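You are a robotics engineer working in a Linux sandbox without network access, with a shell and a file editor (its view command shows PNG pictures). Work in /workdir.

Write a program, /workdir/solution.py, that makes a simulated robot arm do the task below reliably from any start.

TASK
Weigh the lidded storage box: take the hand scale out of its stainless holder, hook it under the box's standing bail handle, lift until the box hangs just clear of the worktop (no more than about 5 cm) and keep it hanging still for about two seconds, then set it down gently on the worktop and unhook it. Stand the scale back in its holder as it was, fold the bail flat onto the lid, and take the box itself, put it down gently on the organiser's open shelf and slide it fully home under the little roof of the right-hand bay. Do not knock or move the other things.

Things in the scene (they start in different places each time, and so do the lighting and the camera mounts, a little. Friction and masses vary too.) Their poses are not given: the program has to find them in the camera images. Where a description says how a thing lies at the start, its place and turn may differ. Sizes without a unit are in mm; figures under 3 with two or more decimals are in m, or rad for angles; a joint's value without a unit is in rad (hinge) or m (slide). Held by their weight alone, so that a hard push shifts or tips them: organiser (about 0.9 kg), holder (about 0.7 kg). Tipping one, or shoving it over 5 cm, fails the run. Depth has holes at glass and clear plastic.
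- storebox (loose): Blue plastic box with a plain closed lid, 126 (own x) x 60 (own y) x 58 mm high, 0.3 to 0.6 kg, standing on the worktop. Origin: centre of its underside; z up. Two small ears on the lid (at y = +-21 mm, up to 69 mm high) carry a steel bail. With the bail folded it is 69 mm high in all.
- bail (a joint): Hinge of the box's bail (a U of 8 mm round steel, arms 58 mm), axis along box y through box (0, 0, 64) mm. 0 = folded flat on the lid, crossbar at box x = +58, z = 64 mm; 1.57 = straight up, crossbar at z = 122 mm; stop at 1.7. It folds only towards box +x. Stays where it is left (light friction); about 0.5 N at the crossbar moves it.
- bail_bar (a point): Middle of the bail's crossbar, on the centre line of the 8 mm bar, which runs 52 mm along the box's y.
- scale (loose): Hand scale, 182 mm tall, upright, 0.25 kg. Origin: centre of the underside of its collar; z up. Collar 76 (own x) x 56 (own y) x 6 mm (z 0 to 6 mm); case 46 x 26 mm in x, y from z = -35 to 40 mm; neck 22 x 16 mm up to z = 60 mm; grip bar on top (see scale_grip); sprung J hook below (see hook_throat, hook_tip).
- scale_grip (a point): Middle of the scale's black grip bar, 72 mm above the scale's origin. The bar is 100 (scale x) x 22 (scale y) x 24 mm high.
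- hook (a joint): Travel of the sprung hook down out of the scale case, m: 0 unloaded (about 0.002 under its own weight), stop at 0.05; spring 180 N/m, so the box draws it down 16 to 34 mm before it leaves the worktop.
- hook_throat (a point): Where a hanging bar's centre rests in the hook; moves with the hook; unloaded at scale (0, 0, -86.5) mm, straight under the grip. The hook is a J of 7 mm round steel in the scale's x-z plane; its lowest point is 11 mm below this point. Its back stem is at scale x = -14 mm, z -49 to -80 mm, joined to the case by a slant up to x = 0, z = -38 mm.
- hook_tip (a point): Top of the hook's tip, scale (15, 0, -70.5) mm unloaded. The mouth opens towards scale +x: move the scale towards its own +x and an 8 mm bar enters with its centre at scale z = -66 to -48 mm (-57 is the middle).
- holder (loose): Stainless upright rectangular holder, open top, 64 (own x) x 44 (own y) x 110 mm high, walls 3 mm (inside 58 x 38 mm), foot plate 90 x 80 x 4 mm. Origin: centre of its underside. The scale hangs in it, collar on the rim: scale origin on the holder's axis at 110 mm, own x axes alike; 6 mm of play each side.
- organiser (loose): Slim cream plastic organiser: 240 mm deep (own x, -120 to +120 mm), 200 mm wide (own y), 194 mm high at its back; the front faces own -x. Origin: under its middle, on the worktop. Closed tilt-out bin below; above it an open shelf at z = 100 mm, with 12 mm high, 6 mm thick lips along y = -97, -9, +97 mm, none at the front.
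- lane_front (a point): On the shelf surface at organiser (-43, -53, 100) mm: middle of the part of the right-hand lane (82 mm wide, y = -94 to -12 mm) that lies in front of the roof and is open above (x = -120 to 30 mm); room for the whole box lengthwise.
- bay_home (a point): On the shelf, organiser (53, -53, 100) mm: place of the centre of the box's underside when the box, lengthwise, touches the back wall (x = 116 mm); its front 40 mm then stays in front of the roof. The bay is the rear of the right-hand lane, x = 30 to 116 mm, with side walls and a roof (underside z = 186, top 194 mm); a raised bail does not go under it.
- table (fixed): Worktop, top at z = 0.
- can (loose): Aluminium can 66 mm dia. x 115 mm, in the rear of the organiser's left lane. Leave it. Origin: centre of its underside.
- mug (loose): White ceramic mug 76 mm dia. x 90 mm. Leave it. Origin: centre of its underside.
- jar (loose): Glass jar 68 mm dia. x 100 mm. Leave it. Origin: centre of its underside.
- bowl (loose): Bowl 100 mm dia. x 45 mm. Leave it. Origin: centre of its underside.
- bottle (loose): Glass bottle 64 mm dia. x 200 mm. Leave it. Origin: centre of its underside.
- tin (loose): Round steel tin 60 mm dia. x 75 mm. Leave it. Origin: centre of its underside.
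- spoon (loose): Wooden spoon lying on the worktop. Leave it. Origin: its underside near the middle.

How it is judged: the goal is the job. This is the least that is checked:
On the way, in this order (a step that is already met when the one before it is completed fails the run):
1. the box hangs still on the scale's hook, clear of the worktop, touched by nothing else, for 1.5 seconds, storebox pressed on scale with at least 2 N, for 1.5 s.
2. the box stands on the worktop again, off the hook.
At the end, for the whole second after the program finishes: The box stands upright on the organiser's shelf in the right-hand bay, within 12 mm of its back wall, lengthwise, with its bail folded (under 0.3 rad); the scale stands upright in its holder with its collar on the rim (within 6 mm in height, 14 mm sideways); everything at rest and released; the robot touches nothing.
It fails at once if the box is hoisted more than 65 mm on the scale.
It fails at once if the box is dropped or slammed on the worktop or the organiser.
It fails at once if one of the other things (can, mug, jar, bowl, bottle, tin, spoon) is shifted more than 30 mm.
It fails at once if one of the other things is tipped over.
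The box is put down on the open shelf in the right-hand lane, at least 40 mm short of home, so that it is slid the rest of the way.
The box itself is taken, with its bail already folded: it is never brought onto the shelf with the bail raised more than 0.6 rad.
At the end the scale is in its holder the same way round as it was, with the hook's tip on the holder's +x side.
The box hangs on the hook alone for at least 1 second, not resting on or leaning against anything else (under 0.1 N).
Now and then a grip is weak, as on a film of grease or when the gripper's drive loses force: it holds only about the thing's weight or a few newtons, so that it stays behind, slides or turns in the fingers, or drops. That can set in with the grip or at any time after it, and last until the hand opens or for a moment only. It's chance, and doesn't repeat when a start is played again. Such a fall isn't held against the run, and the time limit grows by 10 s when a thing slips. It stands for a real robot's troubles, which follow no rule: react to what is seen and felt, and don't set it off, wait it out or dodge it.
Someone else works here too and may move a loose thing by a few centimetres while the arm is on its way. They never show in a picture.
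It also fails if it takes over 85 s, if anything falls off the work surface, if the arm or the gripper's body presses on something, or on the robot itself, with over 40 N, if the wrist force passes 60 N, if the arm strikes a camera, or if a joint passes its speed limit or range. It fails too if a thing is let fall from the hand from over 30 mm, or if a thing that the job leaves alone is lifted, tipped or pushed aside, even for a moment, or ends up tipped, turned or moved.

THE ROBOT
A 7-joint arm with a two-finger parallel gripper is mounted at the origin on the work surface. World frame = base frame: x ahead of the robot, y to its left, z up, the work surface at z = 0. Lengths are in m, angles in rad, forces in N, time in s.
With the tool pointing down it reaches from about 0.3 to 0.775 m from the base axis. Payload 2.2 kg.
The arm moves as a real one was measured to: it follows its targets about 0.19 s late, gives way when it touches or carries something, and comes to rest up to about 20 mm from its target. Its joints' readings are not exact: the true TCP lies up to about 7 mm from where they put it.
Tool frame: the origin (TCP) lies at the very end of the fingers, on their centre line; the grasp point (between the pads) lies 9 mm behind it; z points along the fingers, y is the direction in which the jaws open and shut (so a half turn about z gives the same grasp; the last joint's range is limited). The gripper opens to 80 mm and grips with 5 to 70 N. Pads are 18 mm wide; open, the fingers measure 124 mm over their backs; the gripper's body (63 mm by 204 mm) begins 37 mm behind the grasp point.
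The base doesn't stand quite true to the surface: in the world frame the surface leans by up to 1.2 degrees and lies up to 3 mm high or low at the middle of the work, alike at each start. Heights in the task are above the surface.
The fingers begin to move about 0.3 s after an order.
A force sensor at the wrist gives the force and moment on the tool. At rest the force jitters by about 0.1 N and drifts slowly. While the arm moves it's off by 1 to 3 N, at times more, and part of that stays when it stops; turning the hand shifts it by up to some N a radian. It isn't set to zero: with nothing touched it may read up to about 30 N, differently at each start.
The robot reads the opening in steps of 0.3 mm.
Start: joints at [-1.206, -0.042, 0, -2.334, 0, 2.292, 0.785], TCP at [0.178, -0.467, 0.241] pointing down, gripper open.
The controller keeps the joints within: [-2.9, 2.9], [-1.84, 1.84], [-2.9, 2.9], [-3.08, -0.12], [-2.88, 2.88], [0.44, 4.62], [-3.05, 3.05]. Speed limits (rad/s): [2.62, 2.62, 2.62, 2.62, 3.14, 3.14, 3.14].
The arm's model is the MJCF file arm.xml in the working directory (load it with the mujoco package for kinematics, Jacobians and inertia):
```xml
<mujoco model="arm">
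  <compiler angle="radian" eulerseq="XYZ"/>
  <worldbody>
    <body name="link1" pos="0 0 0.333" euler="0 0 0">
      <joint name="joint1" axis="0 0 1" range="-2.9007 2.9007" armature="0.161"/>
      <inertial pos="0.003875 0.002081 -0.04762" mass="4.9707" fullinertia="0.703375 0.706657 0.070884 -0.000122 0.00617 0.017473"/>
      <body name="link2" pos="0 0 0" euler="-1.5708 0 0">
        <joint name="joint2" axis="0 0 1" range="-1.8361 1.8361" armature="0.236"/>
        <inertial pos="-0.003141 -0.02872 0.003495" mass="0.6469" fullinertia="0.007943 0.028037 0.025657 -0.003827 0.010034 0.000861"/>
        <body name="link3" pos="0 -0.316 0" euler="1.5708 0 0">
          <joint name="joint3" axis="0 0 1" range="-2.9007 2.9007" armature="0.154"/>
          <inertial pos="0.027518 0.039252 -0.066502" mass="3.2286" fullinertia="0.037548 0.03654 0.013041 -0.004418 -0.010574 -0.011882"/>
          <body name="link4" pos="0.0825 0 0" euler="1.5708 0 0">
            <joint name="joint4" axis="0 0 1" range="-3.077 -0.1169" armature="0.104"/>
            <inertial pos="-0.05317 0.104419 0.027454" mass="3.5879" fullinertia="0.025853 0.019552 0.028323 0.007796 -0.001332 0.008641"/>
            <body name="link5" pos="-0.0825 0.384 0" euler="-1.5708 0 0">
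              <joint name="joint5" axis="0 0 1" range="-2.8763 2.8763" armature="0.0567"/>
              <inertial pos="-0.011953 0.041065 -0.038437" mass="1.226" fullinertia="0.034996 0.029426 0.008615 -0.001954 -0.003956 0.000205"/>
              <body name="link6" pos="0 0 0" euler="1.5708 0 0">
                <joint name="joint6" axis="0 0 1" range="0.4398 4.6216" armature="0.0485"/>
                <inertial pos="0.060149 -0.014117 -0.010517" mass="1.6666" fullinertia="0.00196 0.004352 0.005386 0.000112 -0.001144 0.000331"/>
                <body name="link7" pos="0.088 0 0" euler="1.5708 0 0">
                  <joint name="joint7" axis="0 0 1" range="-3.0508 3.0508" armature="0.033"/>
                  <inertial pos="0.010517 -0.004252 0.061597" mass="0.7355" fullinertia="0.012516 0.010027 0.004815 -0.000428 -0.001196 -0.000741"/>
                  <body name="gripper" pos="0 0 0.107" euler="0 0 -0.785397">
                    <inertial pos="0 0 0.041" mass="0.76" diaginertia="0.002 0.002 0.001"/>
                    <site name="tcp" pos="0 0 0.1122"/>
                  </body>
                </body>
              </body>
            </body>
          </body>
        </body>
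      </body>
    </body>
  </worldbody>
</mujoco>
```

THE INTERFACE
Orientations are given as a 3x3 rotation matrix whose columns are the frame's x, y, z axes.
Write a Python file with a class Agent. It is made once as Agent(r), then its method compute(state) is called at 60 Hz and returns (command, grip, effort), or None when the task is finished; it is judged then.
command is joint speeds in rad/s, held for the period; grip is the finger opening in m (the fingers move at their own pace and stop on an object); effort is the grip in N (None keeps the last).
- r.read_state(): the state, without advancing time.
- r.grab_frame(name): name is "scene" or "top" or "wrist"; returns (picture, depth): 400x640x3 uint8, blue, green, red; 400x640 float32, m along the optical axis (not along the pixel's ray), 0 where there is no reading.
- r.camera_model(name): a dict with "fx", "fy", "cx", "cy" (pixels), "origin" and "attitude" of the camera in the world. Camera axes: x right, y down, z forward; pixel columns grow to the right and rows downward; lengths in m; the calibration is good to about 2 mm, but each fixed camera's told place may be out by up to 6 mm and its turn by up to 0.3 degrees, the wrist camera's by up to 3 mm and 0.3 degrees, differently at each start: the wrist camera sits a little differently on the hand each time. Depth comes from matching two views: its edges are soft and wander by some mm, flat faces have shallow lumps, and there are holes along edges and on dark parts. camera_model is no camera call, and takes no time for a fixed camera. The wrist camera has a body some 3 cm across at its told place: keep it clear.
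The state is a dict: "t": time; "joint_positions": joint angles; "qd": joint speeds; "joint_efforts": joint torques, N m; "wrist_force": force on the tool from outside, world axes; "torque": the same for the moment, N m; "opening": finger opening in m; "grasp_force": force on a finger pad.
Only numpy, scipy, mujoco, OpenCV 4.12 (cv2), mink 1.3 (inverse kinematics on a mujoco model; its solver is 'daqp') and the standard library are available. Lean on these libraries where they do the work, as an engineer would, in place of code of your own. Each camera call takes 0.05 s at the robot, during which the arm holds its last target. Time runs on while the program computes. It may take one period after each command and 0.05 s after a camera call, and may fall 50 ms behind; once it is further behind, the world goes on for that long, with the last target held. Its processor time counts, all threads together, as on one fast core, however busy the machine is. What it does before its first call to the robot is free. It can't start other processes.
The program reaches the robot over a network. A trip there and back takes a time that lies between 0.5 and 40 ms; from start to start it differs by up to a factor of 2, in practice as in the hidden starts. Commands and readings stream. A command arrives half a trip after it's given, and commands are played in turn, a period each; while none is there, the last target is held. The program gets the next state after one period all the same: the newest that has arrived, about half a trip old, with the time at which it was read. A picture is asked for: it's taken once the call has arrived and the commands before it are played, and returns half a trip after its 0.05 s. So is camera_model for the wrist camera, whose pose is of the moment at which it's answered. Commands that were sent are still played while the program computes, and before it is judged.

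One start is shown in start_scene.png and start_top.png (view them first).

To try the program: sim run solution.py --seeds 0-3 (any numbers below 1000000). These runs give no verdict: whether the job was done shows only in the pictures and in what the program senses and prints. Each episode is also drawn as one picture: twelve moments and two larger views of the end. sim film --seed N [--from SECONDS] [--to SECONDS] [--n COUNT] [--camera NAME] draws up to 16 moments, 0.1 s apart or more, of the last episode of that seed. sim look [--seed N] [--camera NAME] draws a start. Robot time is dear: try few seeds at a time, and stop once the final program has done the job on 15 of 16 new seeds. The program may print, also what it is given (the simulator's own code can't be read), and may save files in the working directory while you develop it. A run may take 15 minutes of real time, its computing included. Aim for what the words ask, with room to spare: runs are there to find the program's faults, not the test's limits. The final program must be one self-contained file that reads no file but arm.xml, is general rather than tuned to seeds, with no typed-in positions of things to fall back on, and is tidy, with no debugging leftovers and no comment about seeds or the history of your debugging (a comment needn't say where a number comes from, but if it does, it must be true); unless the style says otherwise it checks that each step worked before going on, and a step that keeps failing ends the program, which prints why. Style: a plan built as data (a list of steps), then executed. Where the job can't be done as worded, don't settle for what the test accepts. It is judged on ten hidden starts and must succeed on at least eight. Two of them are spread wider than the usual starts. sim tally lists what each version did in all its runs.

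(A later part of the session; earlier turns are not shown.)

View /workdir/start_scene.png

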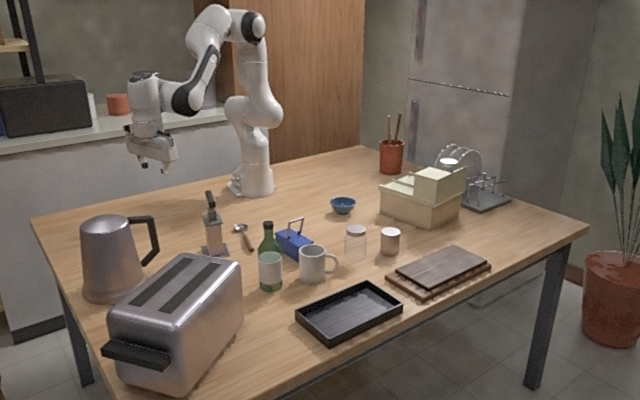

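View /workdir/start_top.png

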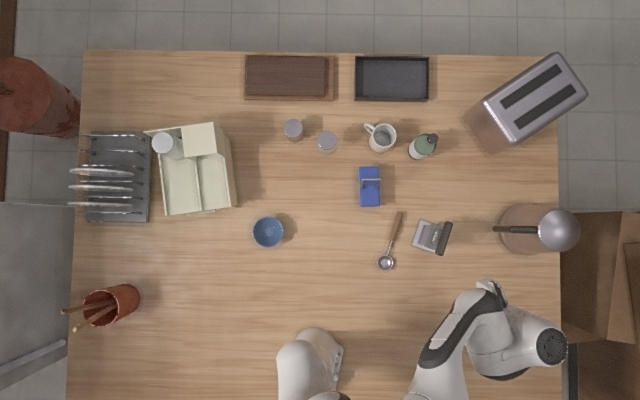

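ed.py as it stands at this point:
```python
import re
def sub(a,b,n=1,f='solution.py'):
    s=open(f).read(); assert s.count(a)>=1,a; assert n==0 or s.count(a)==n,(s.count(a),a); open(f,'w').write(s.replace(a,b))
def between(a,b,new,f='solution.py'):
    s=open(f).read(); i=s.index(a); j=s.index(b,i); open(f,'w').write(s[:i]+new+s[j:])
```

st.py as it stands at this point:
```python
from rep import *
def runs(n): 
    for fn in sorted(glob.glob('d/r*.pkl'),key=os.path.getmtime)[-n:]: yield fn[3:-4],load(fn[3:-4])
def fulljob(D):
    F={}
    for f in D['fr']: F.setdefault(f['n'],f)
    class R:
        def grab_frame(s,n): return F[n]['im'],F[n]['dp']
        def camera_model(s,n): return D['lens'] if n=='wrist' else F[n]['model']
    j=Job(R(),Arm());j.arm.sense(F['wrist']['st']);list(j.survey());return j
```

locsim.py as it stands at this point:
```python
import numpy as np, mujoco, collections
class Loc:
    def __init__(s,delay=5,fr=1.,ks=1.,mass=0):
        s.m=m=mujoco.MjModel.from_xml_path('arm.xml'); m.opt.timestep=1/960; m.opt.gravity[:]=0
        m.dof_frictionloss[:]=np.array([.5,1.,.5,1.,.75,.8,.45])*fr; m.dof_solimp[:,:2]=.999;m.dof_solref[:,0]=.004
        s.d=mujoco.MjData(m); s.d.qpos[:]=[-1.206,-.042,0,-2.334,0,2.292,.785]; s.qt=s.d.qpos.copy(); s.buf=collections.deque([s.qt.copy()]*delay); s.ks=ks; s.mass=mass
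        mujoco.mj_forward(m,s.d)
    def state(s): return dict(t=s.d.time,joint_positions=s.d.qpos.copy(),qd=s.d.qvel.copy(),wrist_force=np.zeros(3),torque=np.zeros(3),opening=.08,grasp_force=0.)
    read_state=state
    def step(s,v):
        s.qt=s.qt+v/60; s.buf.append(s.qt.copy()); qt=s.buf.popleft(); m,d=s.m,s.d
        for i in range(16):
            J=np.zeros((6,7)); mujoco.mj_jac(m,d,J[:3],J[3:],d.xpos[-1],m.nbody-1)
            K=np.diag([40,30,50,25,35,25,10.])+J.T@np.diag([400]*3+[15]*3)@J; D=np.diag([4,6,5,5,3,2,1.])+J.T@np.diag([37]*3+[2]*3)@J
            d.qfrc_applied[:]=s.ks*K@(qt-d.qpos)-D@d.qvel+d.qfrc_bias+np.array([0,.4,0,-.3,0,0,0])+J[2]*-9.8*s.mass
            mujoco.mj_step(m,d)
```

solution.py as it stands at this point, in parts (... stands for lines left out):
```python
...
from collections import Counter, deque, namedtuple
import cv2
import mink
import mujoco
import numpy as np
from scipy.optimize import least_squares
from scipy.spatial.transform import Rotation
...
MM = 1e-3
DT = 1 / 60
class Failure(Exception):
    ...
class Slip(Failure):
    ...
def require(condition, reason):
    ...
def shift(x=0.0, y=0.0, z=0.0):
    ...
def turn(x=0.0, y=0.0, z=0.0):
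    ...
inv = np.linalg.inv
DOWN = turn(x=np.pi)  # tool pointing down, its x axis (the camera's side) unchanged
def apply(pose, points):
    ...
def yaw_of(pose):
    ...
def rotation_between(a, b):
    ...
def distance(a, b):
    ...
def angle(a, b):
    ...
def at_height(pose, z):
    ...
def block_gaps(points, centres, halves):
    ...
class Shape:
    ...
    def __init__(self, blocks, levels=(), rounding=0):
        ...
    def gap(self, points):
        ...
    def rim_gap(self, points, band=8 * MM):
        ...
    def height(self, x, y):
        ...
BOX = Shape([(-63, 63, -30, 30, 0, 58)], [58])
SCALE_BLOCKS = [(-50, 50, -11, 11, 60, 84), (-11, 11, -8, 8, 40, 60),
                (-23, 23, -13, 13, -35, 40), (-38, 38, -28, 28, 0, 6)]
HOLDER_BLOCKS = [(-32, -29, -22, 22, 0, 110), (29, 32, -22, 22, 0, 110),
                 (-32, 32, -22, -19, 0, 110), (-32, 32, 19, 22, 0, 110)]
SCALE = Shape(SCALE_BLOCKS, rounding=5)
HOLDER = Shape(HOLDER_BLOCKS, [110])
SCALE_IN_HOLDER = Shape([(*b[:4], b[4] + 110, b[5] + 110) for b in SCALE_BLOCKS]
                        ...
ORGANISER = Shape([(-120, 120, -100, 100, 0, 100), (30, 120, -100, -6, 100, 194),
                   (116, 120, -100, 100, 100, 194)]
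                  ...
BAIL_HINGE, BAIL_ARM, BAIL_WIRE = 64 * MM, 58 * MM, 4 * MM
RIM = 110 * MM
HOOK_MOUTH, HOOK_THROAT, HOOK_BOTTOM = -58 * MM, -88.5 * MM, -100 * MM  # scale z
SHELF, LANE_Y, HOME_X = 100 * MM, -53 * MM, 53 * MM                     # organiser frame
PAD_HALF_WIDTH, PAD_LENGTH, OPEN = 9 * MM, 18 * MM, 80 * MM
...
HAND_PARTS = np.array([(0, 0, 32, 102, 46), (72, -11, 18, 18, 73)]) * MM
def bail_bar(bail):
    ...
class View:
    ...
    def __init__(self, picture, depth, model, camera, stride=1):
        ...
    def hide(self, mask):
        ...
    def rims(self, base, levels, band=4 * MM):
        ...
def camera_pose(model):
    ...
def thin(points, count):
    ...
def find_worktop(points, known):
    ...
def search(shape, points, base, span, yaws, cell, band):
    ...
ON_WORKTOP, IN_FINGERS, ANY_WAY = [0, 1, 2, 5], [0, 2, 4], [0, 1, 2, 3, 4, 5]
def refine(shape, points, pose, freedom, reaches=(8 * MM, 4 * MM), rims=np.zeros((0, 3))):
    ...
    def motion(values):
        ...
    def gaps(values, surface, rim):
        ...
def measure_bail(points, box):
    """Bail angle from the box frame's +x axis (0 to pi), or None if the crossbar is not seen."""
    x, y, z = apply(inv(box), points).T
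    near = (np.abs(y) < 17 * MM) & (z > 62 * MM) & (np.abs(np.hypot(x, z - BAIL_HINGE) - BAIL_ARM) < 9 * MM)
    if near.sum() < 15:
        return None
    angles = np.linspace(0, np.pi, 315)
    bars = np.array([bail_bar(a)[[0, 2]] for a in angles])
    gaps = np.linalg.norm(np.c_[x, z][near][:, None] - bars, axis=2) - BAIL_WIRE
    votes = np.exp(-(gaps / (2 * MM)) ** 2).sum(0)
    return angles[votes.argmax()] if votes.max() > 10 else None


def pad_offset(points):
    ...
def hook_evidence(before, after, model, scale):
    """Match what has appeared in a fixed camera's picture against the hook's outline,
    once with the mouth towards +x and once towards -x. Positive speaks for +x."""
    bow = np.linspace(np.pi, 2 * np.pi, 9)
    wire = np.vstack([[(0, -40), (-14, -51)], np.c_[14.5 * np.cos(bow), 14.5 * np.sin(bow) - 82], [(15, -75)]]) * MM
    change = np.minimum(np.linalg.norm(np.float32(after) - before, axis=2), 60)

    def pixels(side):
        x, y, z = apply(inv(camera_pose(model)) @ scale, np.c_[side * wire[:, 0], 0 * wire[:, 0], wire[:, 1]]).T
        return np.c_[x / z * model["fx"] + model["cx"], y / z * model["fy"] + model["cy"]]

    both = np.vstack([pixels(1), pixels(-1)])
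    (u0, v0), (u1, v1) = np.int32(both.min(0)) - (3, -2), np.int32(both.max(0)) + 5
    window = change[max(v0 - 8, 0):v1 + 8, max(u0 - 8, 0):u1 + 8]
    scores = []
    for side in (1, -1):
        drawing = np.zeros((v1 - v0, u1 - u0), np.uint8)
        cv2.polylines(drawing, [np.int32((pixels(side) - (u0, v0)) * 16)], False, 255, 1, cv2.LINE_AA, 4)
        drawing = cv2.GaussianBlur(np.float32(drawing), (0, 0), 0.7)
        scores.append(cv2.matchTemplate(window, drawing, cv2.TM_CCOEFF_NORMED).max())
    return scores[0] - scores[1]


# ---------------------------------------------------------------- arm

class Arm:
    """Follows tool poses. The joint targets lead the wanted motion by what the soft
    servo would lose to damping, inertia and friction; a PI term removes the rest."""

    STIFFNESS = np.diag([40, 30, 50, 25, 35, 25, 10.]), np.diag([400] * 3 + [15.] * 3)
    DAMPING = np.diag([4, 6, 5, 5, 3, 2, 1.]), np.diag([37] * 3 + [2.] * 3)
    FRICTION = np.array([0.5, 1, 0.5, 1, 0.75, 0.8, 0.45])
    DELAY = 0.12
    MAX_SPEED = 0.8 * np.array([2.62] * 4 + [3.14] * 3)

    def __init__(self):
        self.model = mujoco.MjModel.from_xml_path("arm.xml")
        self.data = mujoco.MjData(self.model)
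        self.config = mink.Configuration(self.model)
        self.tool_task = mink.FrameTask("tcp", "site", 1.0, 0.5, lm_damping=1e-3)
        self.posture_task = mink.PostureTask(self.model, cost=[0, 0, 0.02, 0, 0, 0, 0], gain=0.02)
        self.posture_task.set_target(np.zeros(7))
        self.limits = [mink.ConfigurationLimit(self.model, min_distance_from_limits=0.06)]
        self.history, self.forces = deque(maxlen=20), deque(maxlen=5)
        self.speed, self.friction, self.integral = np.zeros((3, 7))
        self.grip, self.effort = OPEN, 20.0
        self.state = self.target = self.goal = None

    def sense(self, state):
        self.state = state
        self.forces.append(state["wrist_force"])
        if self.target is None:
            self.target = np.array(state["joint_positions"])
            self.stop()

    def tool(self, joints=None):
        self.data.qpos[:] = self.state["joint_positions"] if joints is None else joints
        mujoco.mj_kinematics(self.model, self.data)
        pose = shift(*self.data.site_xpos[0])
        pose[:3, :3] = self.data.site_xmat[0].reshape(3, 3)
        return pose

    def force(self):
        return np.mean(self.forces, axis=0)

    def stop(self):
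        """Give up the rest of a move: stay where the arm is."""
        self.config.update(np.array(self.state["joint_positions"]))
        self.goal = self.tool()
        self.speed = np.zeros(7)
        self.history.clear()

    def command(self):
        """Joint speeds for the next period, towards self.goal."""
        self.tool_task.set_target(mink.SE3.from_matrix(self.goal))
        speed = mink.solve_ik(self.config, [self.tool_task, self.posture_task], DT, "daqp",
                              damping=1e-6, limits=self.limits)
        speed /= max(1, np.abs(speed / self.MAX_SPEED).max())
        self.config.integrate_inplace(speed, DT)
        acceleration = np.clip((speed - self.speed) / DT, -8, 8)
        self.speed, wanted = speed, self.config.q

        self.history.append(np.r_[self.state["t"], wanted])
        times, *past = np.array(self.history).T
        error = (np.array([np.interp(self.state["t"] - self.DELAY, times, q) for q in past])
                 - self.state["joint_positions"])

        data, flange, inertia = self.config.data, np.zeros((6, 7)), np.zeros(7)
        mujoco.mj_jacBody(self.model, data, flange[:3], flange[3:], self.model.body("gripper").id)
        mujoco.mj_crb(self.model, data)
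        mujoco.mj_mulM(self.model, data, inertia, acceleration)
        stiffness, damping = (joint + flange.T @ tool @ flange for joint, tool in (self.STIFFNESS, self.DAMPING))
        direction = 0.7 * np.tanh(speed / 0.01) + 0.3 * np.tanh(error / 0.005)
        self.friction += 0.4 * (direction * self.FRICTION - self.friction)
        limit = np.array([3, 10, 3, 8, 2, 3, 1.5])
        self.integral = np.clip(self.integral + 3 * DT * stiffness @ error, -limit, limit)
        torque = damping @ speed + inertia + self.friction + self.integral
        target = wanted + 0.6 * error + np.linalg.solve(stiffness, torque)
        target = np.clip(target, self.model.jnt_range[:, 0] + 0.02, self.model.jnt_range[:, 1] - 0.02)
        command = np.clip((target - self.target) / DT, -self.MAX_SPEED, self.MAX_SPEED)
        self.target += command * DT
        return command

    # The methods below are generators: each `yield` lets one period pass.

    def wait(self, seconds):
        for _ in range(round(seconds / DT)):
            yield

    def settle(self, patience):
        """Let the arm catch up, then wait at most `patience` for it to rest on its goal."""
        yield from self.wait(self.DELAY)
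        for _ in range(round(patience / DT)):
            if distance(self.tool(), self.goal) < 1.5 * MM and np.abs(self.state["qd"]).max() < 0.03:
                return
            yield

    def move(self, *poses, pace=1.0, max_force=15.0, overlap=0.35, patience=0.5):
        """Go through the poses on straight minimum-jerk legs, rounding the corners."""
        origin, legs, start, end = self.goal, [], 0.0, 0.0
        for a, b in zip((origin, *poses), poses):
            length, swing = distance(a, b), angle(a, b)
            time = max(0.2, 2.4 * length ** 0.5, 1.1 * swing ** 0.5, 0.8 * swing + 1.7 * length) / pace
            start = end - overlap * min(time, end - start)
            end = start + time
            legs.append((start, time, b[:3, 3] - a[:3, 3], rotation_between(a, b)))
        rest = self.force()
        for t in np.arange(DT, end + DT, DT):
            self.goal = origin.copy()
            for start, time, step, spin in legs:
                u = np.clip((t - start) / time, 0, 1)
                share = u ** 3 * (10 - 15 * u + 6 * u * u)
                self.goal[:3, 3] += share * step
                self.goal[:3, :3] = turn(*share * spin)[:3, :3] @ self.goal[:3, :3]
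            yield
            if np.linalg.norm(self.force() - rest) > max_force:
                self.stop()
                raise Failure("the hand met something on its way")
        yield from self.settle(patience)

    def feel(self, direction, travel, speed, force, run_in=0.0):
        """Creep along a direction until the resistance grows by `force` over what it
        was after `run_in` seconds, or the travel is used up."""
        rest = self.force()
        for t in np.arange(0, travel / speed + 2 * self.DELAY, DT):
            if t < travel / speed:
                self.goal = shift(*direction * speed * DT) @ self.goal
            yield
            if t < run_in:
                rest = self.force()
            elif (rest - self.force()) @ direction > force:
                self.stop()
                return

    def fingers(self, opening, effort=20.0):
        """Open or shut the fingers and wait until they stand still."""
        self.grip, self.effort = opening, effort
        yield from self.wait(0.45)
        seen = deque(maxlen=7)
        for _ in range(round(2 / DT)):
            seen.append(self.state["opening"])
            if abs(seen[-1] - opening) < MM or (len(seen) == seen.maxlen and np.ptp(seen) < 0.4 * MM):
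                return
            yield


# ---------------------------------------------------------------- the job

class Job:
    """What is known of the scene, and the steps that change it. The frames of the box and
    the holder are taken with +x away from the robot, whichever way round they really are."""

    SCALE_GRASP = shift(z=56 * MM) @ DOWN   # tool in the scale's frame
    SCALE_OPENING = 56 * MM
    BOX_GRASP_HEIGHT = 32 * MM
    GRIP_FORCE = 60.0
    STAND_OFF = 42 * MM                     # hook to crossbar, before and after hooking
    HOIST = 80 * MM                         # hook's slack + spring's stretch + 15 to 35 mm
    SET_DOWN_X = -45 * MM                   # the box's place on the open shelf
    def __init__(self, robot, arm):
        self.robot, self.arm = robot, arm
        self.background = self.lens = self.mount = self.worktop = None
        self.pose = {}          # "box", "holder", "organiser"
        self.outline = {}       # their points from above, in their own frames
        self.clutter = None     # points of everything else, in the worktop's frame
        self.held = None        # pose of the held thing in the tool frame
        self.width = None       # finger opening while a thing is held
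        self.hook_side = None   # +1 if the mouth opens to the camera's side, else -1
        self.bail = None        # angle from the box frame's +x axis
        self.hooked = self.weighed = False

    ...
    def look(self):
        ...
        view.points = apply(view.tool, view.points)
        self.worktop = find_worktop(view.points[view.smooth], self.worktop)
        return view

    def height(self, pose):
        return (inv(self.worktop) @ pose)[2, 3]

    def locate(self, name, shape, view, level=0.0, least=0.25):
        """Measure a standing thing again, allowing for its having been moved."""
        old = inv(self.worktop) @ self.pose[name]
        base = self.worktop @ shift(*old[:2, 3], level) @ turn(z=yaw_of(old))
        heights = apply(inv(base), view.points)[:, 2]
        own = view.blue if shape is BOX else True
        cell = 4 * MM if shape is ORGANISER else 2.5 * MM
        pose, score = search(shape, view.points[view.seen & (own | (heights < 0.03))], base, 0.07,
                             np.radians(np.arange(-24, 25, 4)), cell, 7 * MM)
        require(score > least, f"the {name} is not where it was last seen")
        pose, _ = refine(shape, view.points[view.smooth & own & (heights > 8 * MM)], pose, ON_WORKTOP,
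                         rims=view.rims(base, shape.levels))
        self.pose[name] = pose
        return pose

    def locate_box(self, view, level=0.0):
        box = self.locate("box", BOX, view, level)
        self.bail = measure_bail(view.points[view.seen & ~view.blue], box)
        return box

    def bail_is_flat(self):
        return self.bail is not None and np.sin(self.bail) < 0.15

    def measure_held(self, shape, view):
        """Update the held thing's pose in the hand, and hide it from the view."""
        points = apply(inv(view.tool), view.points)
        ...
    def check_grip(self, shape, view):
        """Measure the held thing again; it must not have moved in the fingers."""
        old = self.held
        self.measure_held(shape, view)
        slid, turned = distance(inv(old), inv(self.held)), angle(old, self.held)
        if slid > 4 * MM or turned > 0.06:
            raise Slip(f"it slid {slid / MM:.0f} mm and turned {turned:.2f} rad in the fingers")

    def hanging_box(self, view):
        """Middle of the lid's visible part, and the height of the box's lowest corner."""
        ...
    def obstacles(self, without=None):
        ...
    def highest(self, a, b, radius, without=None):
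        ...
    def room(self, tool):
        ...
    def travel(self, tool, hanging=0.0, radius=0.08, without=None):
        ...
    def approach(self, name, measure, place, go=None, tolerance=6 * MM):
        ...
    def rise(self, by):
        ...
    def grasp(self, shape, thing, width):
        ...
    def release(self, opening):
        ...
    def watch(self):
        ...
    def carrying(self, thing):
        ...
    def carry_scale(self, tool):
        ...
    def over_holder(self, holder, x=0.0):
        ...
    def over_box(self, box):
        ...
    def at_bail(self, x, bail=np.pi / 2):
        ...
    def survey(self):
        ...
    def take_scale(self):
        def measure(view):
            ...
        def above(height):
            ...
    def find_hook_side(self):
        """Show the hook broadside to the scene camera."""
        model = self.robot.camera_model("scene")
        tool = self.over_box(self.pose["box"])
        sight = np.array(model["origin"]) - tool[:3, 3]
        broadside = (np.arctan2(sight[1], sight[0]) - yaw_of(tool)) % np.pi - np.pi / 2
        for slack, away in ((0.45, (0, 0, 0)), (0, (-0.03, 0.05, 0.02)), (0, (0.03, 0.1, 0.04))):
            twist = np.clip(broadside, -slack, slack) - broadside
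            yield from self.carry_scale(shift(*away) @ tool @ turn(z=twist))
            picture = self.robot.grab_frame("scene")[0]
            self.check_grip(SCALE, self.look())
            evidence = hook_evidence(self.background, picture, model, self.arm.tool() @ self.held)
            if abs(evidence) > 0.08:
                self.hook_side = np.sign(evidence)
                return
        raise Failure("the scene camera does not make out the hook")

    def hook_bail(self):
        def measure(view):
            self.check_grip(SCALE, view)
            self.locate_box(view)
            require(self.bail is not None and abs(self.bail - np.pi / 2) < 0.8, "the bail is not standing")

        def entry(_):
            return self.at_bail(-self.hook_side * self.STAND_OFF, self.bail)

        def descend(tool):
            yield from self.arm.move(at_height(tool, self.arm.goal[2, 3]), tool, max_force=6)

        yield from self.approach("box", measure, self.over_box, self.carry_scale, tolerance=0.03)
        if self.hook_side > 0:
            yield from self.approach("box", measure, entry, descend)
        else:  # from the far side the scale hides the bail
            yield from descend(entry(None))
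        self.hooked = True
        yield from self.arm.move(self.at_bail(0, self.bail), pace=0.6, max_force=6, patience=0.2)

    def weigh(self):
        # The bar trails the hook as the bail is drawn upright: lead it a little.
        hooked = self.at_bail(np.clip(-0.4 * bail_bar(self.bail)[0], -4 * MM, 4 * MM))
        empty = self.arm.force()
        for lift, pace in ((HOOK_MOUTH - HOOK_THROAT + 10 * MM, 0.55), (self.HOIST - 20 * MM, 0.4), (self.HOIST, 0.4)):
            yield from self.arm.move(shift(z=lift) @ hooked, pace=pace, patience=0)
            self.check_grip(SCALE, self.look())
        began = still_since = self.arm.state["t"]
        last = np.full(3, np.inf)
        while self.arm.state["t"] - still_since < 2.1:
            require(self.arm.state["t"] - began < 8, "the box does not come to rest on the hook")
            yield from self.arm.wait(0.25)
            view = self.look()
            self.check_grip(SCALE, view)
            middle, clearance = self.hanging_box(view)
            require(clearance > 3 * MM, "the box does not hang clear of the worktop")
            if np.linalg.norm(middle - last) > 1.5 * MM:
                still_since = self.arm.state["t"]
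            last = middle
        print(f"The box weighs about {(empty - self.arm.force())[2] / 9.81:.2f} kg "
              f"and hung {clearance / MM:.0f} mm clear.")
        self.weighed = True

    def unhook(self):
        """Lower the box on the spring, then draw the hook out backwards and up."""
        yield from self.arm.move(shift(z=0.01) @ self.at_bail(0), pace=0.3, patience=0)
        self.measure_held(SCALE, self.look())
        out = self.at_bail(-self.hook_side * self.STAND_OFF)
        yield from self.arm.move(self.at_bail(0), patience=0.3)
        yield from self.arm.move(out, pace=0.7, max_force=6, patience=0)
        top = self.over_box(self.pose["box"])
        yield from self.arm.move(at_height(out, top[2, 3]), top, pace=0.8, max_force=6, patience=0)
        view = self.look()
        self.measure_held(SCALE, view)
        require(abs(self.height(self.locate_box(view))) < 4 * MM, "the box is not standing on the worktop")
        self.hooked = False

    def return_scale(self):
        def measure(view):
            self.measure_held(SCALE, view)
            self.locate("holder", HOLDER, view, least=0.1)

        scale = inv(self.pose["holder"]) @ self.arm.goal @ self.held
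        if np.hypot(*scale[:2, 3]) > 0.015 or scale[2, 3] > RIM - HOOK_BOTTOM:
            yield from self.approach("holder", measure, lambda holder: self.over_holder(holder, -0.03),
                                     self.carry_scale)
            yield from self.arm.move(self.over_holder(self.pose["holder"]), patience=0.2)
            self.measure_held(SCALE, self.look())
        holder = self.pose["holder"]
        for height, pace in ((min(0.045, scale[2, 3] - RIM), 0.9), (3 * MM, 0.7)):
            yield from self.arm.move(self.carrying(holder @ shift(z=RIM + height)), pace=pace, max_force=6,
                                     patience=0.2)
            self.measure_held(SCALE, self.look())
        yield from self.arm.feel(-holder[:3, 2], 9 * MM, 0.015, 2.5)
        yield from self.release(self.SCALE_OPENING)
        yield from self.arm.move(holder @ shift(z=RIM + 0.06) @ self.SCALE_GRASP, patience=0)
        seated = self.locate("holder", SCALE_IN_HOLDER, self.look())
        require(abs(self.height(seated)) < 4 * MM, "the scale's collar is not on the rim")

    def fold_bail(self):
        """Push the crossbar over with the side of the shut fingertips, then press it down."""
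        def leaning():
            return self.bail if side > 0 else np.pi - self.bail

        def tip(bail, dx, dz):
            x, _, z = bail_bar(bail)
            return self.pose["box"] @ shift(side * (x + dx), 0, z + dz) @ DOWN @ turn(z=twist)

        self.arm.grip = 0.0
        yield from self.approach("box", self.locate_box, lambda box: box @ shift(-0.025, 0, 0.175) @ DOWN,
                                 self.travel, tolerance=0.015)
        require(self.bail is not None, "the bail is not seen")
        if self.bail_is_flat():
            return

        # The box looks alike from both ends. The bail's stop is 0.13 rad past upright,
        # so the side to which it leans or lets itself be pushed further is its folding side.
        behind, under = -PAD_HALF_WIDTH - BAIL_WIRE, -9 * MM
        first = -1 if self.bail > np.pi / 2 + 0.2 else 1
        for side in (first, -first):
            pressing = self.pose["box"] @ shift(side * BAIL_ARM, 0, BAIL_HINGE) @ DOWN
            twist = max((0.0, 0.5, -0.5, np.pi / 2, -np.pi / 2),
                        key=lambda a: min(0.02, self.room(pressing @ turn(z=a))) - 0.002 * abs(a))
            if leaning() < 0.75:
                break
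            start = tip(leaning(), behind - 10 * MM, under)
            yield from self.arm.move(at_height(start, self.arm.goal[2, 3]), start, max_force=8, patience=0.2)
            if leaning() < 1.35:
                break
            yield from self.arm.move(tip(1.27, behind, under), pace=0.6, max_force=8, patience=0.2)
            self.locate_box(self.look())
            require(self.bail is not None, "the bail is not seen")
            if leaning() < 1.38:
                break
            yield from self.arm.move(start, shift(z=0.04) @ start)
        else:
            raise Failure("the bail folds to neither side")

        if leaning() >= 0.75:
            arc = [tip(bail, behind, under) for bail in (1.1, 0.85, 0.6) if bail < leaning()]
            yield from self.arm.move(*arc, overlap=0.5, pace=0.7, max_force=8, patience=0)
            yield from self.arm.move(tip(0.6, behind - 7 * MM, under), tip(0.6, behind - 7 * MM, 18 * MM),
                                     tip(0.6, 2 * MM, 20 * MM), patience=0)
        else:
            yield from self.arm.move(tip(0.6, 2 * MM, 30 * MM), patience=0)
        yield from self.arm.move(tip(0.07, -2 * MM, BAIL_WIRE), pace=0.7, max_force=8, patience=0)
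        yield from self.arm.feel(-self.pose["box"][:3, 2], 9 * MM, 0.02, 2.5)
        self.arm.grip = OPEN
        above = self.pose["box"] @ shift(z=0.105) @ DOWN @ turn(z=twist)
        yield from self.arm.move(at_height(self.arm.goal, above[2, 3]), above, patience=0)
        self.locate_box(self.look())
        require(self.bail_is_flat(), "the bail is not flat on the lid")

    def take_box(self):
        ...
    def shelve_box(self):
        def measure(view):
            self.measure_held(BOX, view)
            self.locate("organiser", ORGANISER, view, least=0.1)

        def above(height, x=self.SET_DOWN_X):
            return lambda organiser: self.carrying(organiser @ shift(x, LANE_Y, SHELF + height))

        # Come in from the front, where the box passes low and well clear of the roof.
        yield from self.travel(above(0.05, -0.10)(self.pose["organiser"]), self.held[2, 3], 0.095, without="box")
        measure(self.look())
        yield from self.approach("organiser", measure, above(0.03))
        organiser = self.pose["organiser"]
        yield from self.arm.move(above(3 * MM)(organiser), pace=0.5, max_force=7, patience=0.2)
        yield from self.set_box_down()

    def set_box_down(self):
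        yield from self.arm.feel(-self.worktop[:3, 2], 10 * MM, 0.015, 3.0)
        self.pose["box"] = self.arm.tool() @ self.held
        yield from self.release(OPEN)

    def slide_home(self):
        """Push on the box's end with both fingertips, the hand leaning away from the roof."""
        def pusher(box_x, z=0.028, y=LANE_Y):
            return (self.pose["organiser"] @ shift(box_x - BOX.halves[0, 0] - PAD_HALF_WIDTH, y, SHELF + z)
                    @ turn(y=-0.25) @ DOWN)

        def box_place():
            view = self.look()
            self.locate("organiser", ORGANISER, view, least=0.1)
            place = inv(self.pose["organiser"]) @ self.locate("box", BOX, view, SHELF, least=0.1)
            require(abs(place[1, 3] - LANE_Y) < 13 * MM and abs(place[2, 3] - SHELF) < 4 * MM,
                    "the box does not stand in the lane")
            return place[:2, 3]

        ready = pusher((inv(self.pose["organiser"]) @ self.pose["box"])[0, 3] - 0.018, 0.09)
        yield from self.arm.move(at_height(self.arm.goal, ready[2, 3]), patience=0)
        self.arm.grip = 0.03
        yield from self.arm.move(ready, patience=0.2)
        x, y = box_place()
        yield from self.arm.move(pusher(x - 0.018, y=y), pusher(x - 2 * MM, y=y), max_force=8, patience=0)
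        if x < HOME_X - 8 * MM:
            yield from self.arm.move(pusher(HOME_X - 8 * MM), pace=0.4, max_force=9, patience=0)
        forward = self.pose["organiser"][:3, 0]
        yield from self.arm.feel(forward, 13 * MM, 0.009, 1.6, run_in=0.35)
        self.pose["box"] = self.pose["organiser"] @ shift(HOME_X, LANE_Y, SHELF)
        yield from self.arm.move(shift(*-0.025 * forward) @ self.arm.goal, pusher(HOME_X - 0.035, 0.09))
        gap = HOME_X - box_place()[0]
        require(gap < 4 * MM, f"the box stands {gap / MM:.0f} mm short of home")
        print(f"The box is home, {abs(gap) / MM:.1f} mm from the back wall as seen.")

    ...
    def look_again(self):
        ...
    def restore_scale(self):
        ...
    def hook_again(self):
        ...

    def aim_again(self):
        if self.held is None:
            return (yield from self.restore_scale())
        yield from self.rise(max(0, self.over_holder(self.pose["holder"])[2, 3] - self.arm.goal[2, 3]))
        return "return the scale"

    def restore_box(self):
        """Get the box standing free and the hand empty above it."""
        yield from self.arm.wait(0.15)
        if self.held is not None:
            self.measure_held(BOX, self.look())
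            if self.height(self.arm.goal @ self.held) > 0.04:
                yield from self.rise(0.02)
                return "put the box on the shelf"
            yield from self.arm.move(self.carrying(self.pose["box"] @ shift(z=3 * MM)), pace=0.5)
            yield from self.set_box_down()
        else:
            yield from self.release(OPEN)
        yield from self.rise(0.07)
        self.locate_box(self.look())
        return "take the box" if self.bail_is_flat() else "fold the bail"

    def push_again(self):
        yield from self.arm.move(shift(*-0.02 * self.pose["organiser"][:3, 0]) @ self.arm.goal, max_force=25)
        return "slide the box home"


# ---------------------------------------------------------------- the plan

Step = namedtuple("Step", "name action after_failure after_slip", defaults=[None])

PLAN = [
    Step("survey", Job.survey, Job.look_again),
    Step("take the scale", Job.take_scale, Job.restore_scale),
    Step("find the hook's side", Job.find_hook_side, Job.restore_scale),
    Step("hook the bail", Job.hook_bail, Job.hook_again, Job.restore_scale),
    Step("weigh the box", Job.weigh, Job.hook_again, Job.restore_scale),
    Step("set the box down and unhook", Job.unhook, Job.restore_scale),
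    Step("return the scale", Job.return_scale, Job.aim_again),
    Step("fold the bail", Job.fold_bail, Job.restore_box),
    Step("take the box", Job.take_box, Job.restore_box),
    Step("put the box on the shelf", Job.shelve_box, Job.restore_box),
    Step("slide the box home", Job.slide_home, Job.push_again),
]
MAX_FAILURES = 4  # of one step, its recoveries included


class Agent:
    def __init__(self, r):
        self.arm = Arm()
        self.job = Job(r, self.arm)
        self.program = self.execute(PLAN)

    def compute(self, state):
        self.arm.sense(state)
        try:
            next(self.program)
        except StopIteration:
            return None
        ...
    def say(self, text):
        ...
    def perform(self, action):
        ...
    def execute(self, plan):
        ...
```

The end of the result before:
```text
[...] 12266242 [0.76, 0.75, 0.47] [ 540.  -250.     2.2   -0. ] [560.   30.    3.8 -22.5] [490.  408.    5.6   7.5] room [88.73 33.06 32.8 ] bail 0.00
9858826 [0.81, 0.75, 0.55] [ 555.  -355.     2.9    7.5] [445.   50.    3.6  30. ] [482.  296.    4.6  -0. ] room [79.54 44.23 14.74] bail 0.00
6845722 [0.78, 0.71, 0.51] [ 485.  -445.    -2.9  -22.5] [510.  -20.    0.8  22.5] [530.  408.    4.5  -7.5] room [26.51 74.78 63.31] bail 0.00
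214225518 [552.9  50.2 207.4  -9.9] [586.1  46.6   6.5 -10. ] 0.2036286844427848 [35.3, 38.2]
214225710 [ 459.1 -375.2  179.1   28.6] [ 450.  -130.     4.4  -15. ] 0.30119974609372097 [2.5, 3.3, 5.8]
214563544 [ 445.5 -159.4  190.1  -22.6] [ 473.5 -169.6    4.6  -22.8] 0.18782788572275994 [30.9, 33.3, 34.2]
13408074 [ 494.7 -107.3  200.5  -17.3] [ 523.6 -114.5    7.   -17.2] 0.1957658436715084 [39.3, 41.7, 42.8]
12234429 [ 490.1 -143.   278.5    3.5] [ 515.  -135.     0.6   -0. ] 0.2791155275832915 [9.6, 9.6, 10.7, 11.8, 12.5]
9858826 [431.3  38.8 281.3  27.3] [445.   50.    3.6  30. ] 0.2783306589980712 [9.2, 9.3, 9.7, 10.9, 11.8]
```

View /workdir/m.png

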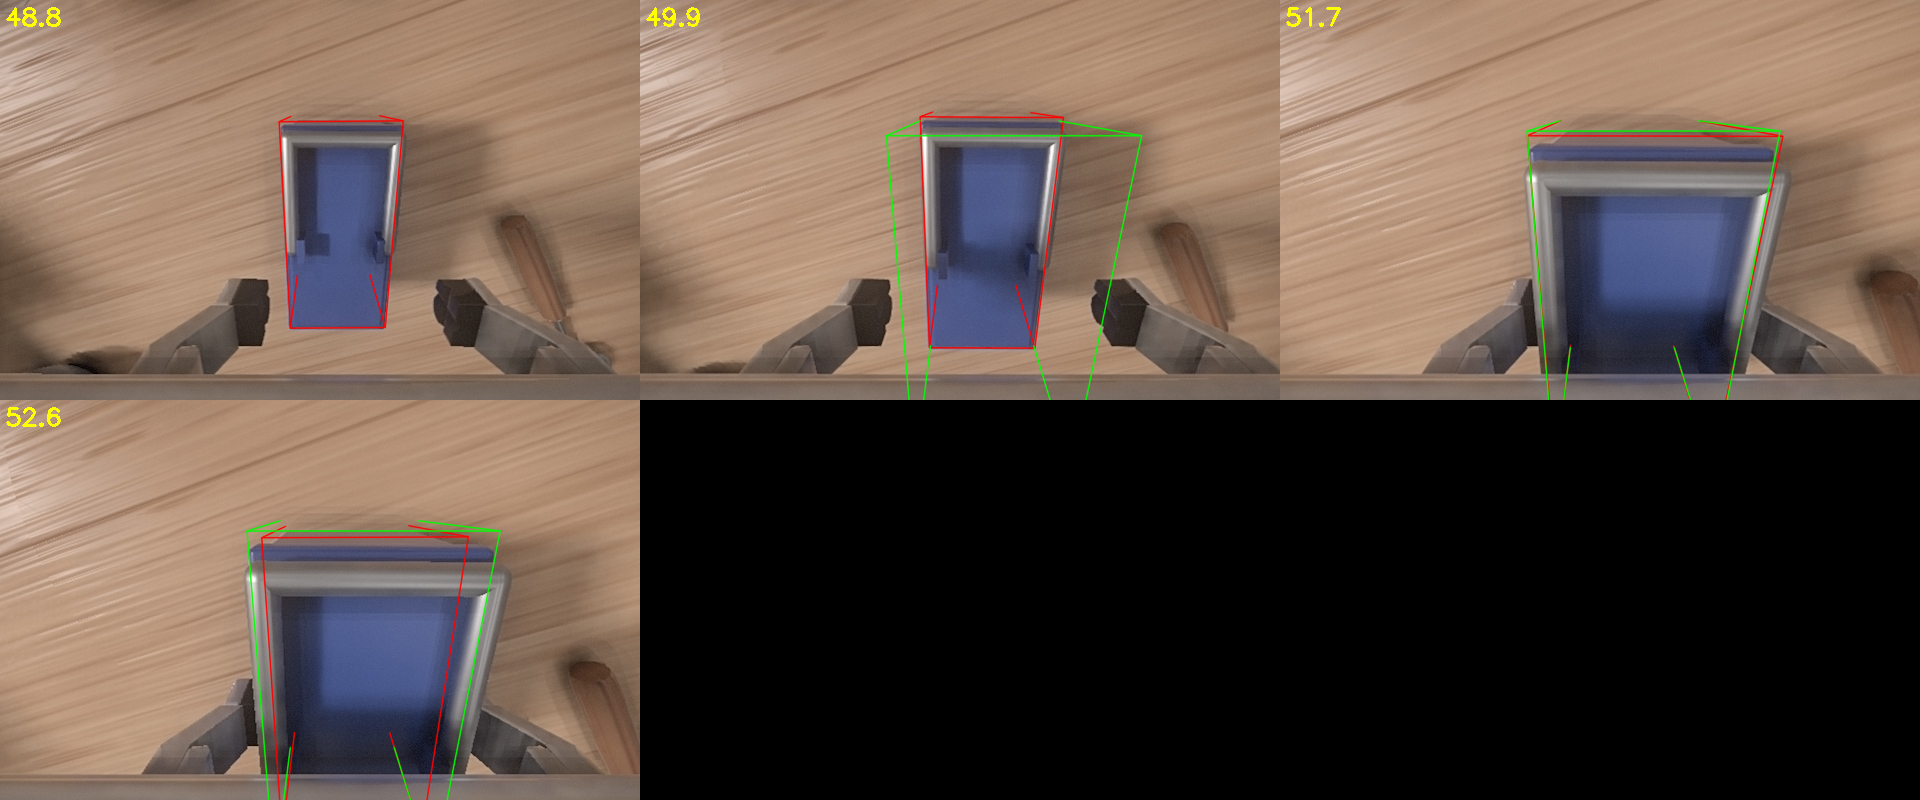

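```bash
cd /workdir; cat > e5.py <<'E'
from ed import *
sub('''    gaps = np.linalg.norm(np.c_[x, z][near][:, None] - bars, axis=2) - BAIL_WIRE
    votes = np.exp(-(gaps / (2 * MM)) ** 2).sum(0)
''','''    offsets = thin(np.c_[x, z][near], 600)[:, None] - bars
    gaps = np.linalg.norm(offsets, axis=2) - BAIL_WIRE
    votes = (np.exp(-(gaps / (2 * MM)) ** 2) * (offsets[..., 1] > -MM)).sum(0)  # seen from above
''')
between('    def locate(self','    def bail_is_flat','''    def locate(self, name, shape, view, level=0.0, least=0.25, span=0.07, swing=24):
        """Measure a standing thing again, allowing for its having been moved by up to
        `span` and turned by up to `swing` degrees."""
        old = inv(self.worktop) @ self.pose[name]
        base = self.worktop @ shift(*old[:2, 3], level) @ turn(z=yaw_of(old))
        heights = apply(inv(base), view.points)[:, 2]
        own = view.blue if shape is BOX else True
        from_above, surface = view.points, view.smooth
        if shape is HOLDER:  # its rim is too thin to go by: count its walls as well
            walls = (heights > 0.03) & (heights < RIM)
            from_above = view.points + np.outer(walls * (RIM - heights), base[:3, 2])
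            surface = view.seen
        cell = 2.5 * MM if shape is not ORGANISER and span < 0.1 else 4 * MM
        pose, score = search(shape, from_above[view.seen & (own | (heights < 0.03))], base, span,
                             np.radians(np.linspace(-swing, swing, 13 if swing < 45 else 25)), cell, 7 * MM)
        require(score > least, f"the {name} is not where it was last seen")
        pose, _ = refine(shape, view.points[surface & own & (heights > 8 * MM)], pose, ON_WORKTOP,
                         rims=view.rims(base, shape.levels))
        self.pose[name] = pose
        return pose

    def locate_box(self, view, **leeway):
        box = self.locate("box", BOX, view, self.box_level, **leeway)
        self.bail = measure_bail(view.points[view.seen & ~view.blue], box)
        return box

    def confirm_box(self, view):
        """The box must still stand where it was last measured."""
        old = self.pose["box"]
        require(distance(old, self.locate("box", BOX, view, self.box_level, least=0.1)) < 8 * MM, "the box has moved")

''')
sub('''        self.hooked = self.weighed = False
''','''        self.box_level = 0.0    # height of what the box stands on
        self.clearance = None   # under the hanging box
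        self.hooked = self.weighed = False
''')
sub('''            raise Slip(f"it slid {slid / MM:.0f} mm and turned {turned:.2f} rad in the fingers")
''','''            raise Slip(f"it slid {slid / MM:.0f} mm and turned {turned:.2f} rad in the fingers")
        if self.arm.state["grasp_force"] < self.GRIP_FORCE / 2:
            raise Slip(f"the grip has fallen to {self.arm.state['grasp_force']:.0f} N")
''')
sub('''        sight = np.array(model["origin"]) - tool[:3, 3]
        broadside = (np.arctan2(sight[1], sight[0]) - yaw_of(tool)) % np.pi - np.pi / 2
''','''        sight = np.array(model["origin"]) - tool[:3, 3]
        broadside = np.arctan2(sight[1], sight[0]) % np.pi - np.pi / 2 - yaw_of(tool)
''')
sub('''        yield from self.arm.move(self.at_bail(0, self.bail), pace=0.6, max_force=6, patience=0.2)
''','''        yield from self.arm.move(self.at_bail(0, self.bail), pace=0.6, max_force=6, patience=0.1)
        view = self.look()
        self.check_grip(SCALE, view)
        self.confirm_box(view)
''')
sub('HOIST = 80 * MM                         # hook\'s slack + spring\'s stretch + 15 to 35 mm','HOIST = 78 * MM                         # hook\'s slack + spring\'s stretch + 13 to 32 mm')
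sub('''            middle, clearance = self.hanging_box(view)
            require(clearance > 3''','''            middle, self.clearance = self.hanging_box(view)
            require(self.clearance > 3''')
sub('{clearance / MM','{self.clearance / MM')
sub('''        empty = self.arm.force()
''','''        empty = self.arm.force()
        self.clearance = 0.0
''')
sub('''        yield from self.arm.move(shift(z=0.01) @ self.at_bail(0), pace=0.3, patience=0)
        self.measure_held(SCALE, self.look())
        out = self.at_bail(-self.hook_side * self.STAND_OFF)
        yield from self.arm.move(self.at_bail(0), patience=0.3)
''','''        spare = self.arm.goal[2, 3] - self.at_bail(0)[2, 3]
        landing = np.clip(spare - 0.03, 0, self.clearance + 8 * MM if self.clearance else 0.035)
        yield from self.arm.move(shift(z=-landing) @ self.arm.goal, pace=0.3, patience=0)
        self.measure_held(SCALE, self.look())
        yield from self.arm.move(self.at_bail(0), pace=0.6, patience=0.2)
        self.check_level()
        out = self.at_bail(-self.hook_side * self.STAND_OFF)
''')
sub('''        self.check_level()
''','''        self.measure_held(SCALE, self.look())
        if distance(self.arm.goal, self.at_bail(0)) > 2 * MM:
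            yield from self.arm.move(self.at_bail(0))
''')
sub("        self.clearance = None   # under the hanging box","        self.clearance = 0.0    # under the hanging box; 0 while not known")
sub('lambda holder: self.over_holder(holder, -0.03)','lambda holder: self.over_holder(holder, -0.042)')
sub('self.locate("holder", HOLDER, view, least=0.1)','self.locate("holder", HOLDER, view, least=0.15)')
between('        self.arm.grip = 0.0\n        yield from self.approach("box", self.locate_box, lambda box: box @ shift(-0.025','        if leaning() >= 0.75:\n            arc','''        def over(box):
            return box @ shift(-0.025, 0, 0.175) @ DOWN

        def get_behind():
            start = tip(leaning(), behind - 10 * MM, under)
            yield from self.arm.move(at_height(start, self.arm.goal[2, 3]), start, max_force=8, patience=0.1)
            self.confirm_box(self.look())

        self.arm.grip = 0.0
        yield from self.approach("box", self.locate_box, over, self.travel, tolerance=0.015)
        require(self.bail is not None, "the bail is not seen")
        if self.bail_is_flat():
            return

        # The box looks alike from both ends. The bail's stop is 0.13 rad past upright,
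        # so the side to which it leans or lets itself be pushed further is its folding side.
        behind, under = -PAD_HALF_WIDTH - BAIL_WIRE, -9 * MM
        first, touching = -1 if self.bail > np.pi / 2 + 0.2 else 1, False
        for side in (first, -first):
            pressing = self.pose["box"] @ shift(side * BAIL_ARM, 0, BAIL_HINGE) @ DOWN
            twist = max((0.0, 0.5, -0.5, np.pi / 2, -np.pi / 2),
                        key=lambda a: min(0.02, self.room(pressing @ turn(z=a))) - 0.002 * abs(a))
            if leaning() < 1.35:
                break
            yield from get_behind()
            yield from self.arm.move(tip(1.27, behind, under), pace=0.6, max_force=8, patience=0.2)
            if side > 0 and twist == 0:  # the bar is in view in front of the fingers
                self.locate_box(self.look())
                touching = self.bail is not None and leaning() < 1.38
                if touching:
                    break
            clear = tip(1.5, behind - 5 * MM, under)
            yield from self.arm.move(clear, shift(z=0.05) @ clear, over(self.pose["box"]), patience=0)
            self.locate_box(self.look())
            require(self.bail is not None, "the bail is not seen")
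            if leaning() < 1.38:
                break
        else:
            raise Failure("the bail folds to neither side")

''')
sub('''        if leaning() >= 0.75:
            arc''','''        if leaning() >= 0.75:
            if not touching:
                yield from get_behind()
            arc''')
sub('''        yield from self.set_box_down()

    def set_box_down''','''        yield from self.set_box_down(SHELF)

    def set_box_down''')
sub('''    def set_box_down(self):
        yield from self.arm.feel(-self.worktop[:3, 2], 10 * MM, 0.015, 3.0)
        self.pose["box"] = self.arm.tool() @ self.held
''','''    def set_box_down(self, level):
        yield from self.arm.feel(-self.worktop[:3, 2], 10 * MM, 0.015, 3.0)
        self.pose["box"], self.box_level = self.arm.tool() @ self.held, level
''')
sub('''        yield from self.arm.move(above(3 * MM)(organiser), pace=0.5, max_force=7, patience=0.2)
''','''        yield from self.arm.move(above(3 * MM)(organiser), pace=0.5, max_force=7, patience=0.2)
        self.measure_held(BOX, self.look())
''')
sub('''            return (self.pose["organiser"] @ shift(box_x - BOX.halves[0, 0] - PAD_HALF_WIDTH, y, SHELF + z)
                    @ turn(y=-0.25) @ DOWN)
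''','''            lean = np.interp(box_x, (self.SET_DOWN_X, HOME_X), (0.12, 0.25))
            return (self.pose["organiser"] @ shift(box_x - BOX.halves[0, 0] - PAD_HALF_WIDTH, y, SHELF + z)
                    @ turn(y=-lean) @ DOWN)
''')
between('    def restore_box','# ---------------------------------------------------------------- the plan','''    def restore_box(self):
        """Get the box standing free and the hand empty above it."""
        yield from self.arm.wait(0.15)
        if self.held is not None:
            self.measure_held(BOX, self.look())
            if distance(self.arm.goal @ self.held, self.pose["box"]) > 0.04:
                yield from self.rise(0.02)
                return "put the box on the shelf"
            yield from self.arm.move(self.carrying(self.pose["box"] @ shift(z=3 * MM)), pace=0.5)
            yield from self.set_box_down(self.box_level)
            yield from self.rise(0.07)
            self.locate_box(self.look())
        else:
            yield from self.release(OPEN)
            yield from self.find_box()
        if not self.bail_is_flat():
            return "fold the bail"
        place = inv(self.pose["organiser"]) @ self.pose["box"]
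        in_lane = self.box_level == SHELF and abs(place[1, 3] - LANE_Y) < 11 * MM and abs(yaw_of(place)) < 0.15
        return "slide the box home" if in_lane and place[0, 3] > -0.07 else "take the box"

    def find_box(self):
        """Look for the box from well above the place where it left the hand."""
        here = self.arm.goal
        high = self.worktop @ shift(*here[:2, 3], max(0.27, self.height(here))) @ turn(z=yaw_of(here)) @ DOWN
        yield from self.arm.move(high, high @ shift(x=-0.02), max_force=25)
        view = self.look()
        blue = apply(inv(self.worktop), view.points[view.smooth & view.blue])
        blue = blue[blue[:, 2] > 0.05]
        require(len(blue) > 50, "the box is not in view")
        x, y, z = np.median(blue, axis=0)
        self.box_level = SHELF if z > SHELF + 0.04 else 0.0
        self.pose["box"] = self.worktop @ shift(x, y, self.box_level)
        box = self.locate_box(view, span=0.1, swing=90)
        yield from self.travel(box @ shift(-0.025, 0, 0.175) @ DOWN)
        self.locate_box(self.look())
        require(self.bail is not None, "the box has fallen over")

    def push_again(self):
        back = shift(*-0.02 * self.pose["organiser"][:3, 0]) @ self.arm.goal
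        yield from self.arm.move(back, at_height(back, self.pose["organiser"][2, 3] + SHELF + 0.11), max_force=25)
        self.pose["box"] = self.arm.goal @ shift(x=0.06) @ DOWN
        place = inv(self.pose["organiser"]) @ self.locate_box(self.look(), least=0.1, span=0.12)
        in_lane = abs(place[1, 3] - LANE_Y) < 13 * MM and abs(place[2, 3] - SHELF) < 4 * MM
        return "take the box" if not in_lane and place[0, 3] < self.SET_DOWN_X + 0.01 else "slide the box home"


''')
sub('''        self.data = mujoco.MjData(self.model)
''','''        self.data = mujoco.MjData(self.model)
        self.range = self.model.jnt_range + (0.02, -0.02)
        self.model.jnt_range[3, 1] = -0.6  # keeps the elbow short of straight
''')
sub('np.clip(target, self.model.jnt_range[:, 0] + 0.02, self.model.jnt_range[:, 1] - 0.02)','np.clip(target, *self.range.T)')
E
python3 e5.py; python3 - <<'E'
from st import *
import solution
for k,D in runs(11):
    out=[];S=solution.search;bl=[]
    for i,f in enumerate(D['fr'][:-1]):
        nx=D['fr'][i+1]
        if f['n']!='wrist' or i<3: continue
        if f['held'] is not None and f['st']['opening']<.03 and 20<f['st']['t'] and not np.allclose(nx['pose']['holder'],f['pose']['holder']):
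            j,v=job(D,i);j.measure_held(SCALE,v)
            def s2(*a): r=S(*a);out.append('%.2f'%r[1]);return r
            j.pose['holder']=j.pose['holder']@shift(.02,-.02)@turn(z=.1)
            solution.search=s2;p=j.locate('holder',HOLDER,v,least=-1);solution.search=S;out.append(sh(inv(f['pose']['holder'])@p))
        if not np.allclose(nx['pose']['box'],f['pose']['box']) and nx['pose']['box'][2,3]<.05:
            j,v=job(D,i);j.locate_box(v);bl.append('%.2f/%.2f'%(nx['bail'],j.bail))
    print(k,*out,*bl)
from locsim import Loc
L=Loc(6);a=Arm();a.sense(L.state())
for p in (shift(.55,-.52,.3)@turn(z=.6)@DOWN,shift(.58,-.54,.42)@turn(z=.6)@DOWN,shift(.55,-.52,.17)@turn(z=-.8)@DOWN,shift(.4,0,.3)@turn(z=-.9)@DOWN,shift(.4,0.1,.12)@turn(z=-2.3)@DOWN,shift(.4,0,.3)@turn(z=1.2)@DOWN,shift(.26,.15,.13)@turn(y=-.12)@DOWN,shift(.65,.42,.13)@turn(y=-.25)@DOWN):
    t0=L.d.time;mx=0
    for _ in a.move(p): L.step(a.command());a.sense(L.state());mx=max(mx,abs(L.d.qvel/([2.62]*4+[3.14]*3)).max())
    print(round(L.d.time-t0,2),distance(a.tool(),p)*1e3,angle(a.tool(),p),mx,L.d.qpos)
E
```

```text
214563492 0.26 [ 1.5 -1.2 -0.1 -0.9] 1.40/1.40 1.39/1.39 1.41/1.41 1.55/1.55 1.59/1.59 1.26/1.26 0.00/0.00 0.00/0.00
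214563493 0.33 [ 0.6 -2.  -0.7 -0.9] 1.34/1.34 1.34/1.34 1.59/1.59 1.61/1.60 1.28/1.28 0.00/0.00 0.00/0.00
214563544 0.34 [ 3.8 -1.4 -0.6  0.5] 1.28/1.28 1.30/1.30 1.55/1.55 1.57/1.57 1.58/1.58 1.26/1.26 0.00/0.00 0.00/0.00
7670054 0.37 [ 1.9 -0.6 -0.  -0.5] 1.48/1.48 1.47/1.47 1.57/1.57 1.58/1.58 1.28/1.28 0.00/0.00 0.00/0.00
15426194 0.39 [ 0.5 -1.7 -0.1 -0.3] 1.52/1.51 1.49/1.49 1.55/1.55 1.58/1.58 1.16/1.16 0.00/0.00 0.00/0.00
5511803 0.31 [ 1.1  1.   0.4 -0. ] 1.27/1.27 1.26/1.27 1.56/1.56 1.60/1.60 1.19/1.19 0.00/0.00 0.00/0.00
13408074 0.44 [2.  1.2 1.4 0.1] 1.23/1.23 1.23/1.22 1.58/1.58 1.60/1.60 1.60/1.60 1.27/1.27 0.11/0.00 0.11/0.00
12234429 0.52 [ 2.2 -1.1  0.1 -0.5] 1.23/1.23 1.02/1.02 1.01/1.01 1.55/1.55 1.59/1.58 1.27/1.27 0.00/0.00 0.00/0.00
12266242 0.46 [ 1.5 -1.1  0.2 -0.5] 1.49/1.49 1.50/1.50 1.55/1.55 1.56/1.56 1.27/1.27 0.00/0.00 0.00/0.00
9858826 0.49 [ 1.5 -2.   0.2 -0.4] 1.31/1.31 1.30/1.30 1.29/1.29 1.59/1.60 1.59/1.59 1.19/1.18 0.00/0.00 0.00/0.00
6845722 0.38 [ 1.7 -0.6  0.7 -0.2] 1.46/1.46 1.46/1.46 1.55/1.55 1.58/1.58 1.27/1.27 0.00/0.00 0.00/0.00
2.37 1.463388349225356 0.004719127376995371 0.4630790027068921 [-0.76  0.75  0.   -1.   -0.    1.75 -0.57]
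1.47 38.02447939772744 0.05832470269569235 0.6033349807838814 [-0.75  0.81  0.   -0.65 -0.    1.52 -0.57]
2.17 20.66640447829701 0.019893467089888945 0.8356605585527108 [-0.76  0.85 -0.   -1.21 -0.    2.04  0.83]
2.42 2.1659147188856966 0.0005011834951235281 0.5802611268927997 [-0.   -0.44 -0.   -2.57  0.    2.13  1.68]
2.1 25.050376797860633 0.08215936950971353 0.8447325238015486 [-1.35 -0.2   1.72 -2.67  0.47  2.62  2.96]
3.2 329.2798812084693 0.1684176159015624 0.8403817134021188 [-2.87 -1.78  0.19 -2.28  0.16  0.5   2.97]
2.05 377.3651480240705 0.21538048497347392 0.7635274664410395 [-2.84 -1.78 -0.78 -2.02 -1.45  0.5   2.99]
2.28 58.86200721930997 0.06082025025920939 0.8256057505129273 [-2.85 -1.79 -0.96 -0.68 -2.36  1.5   1.61]
```

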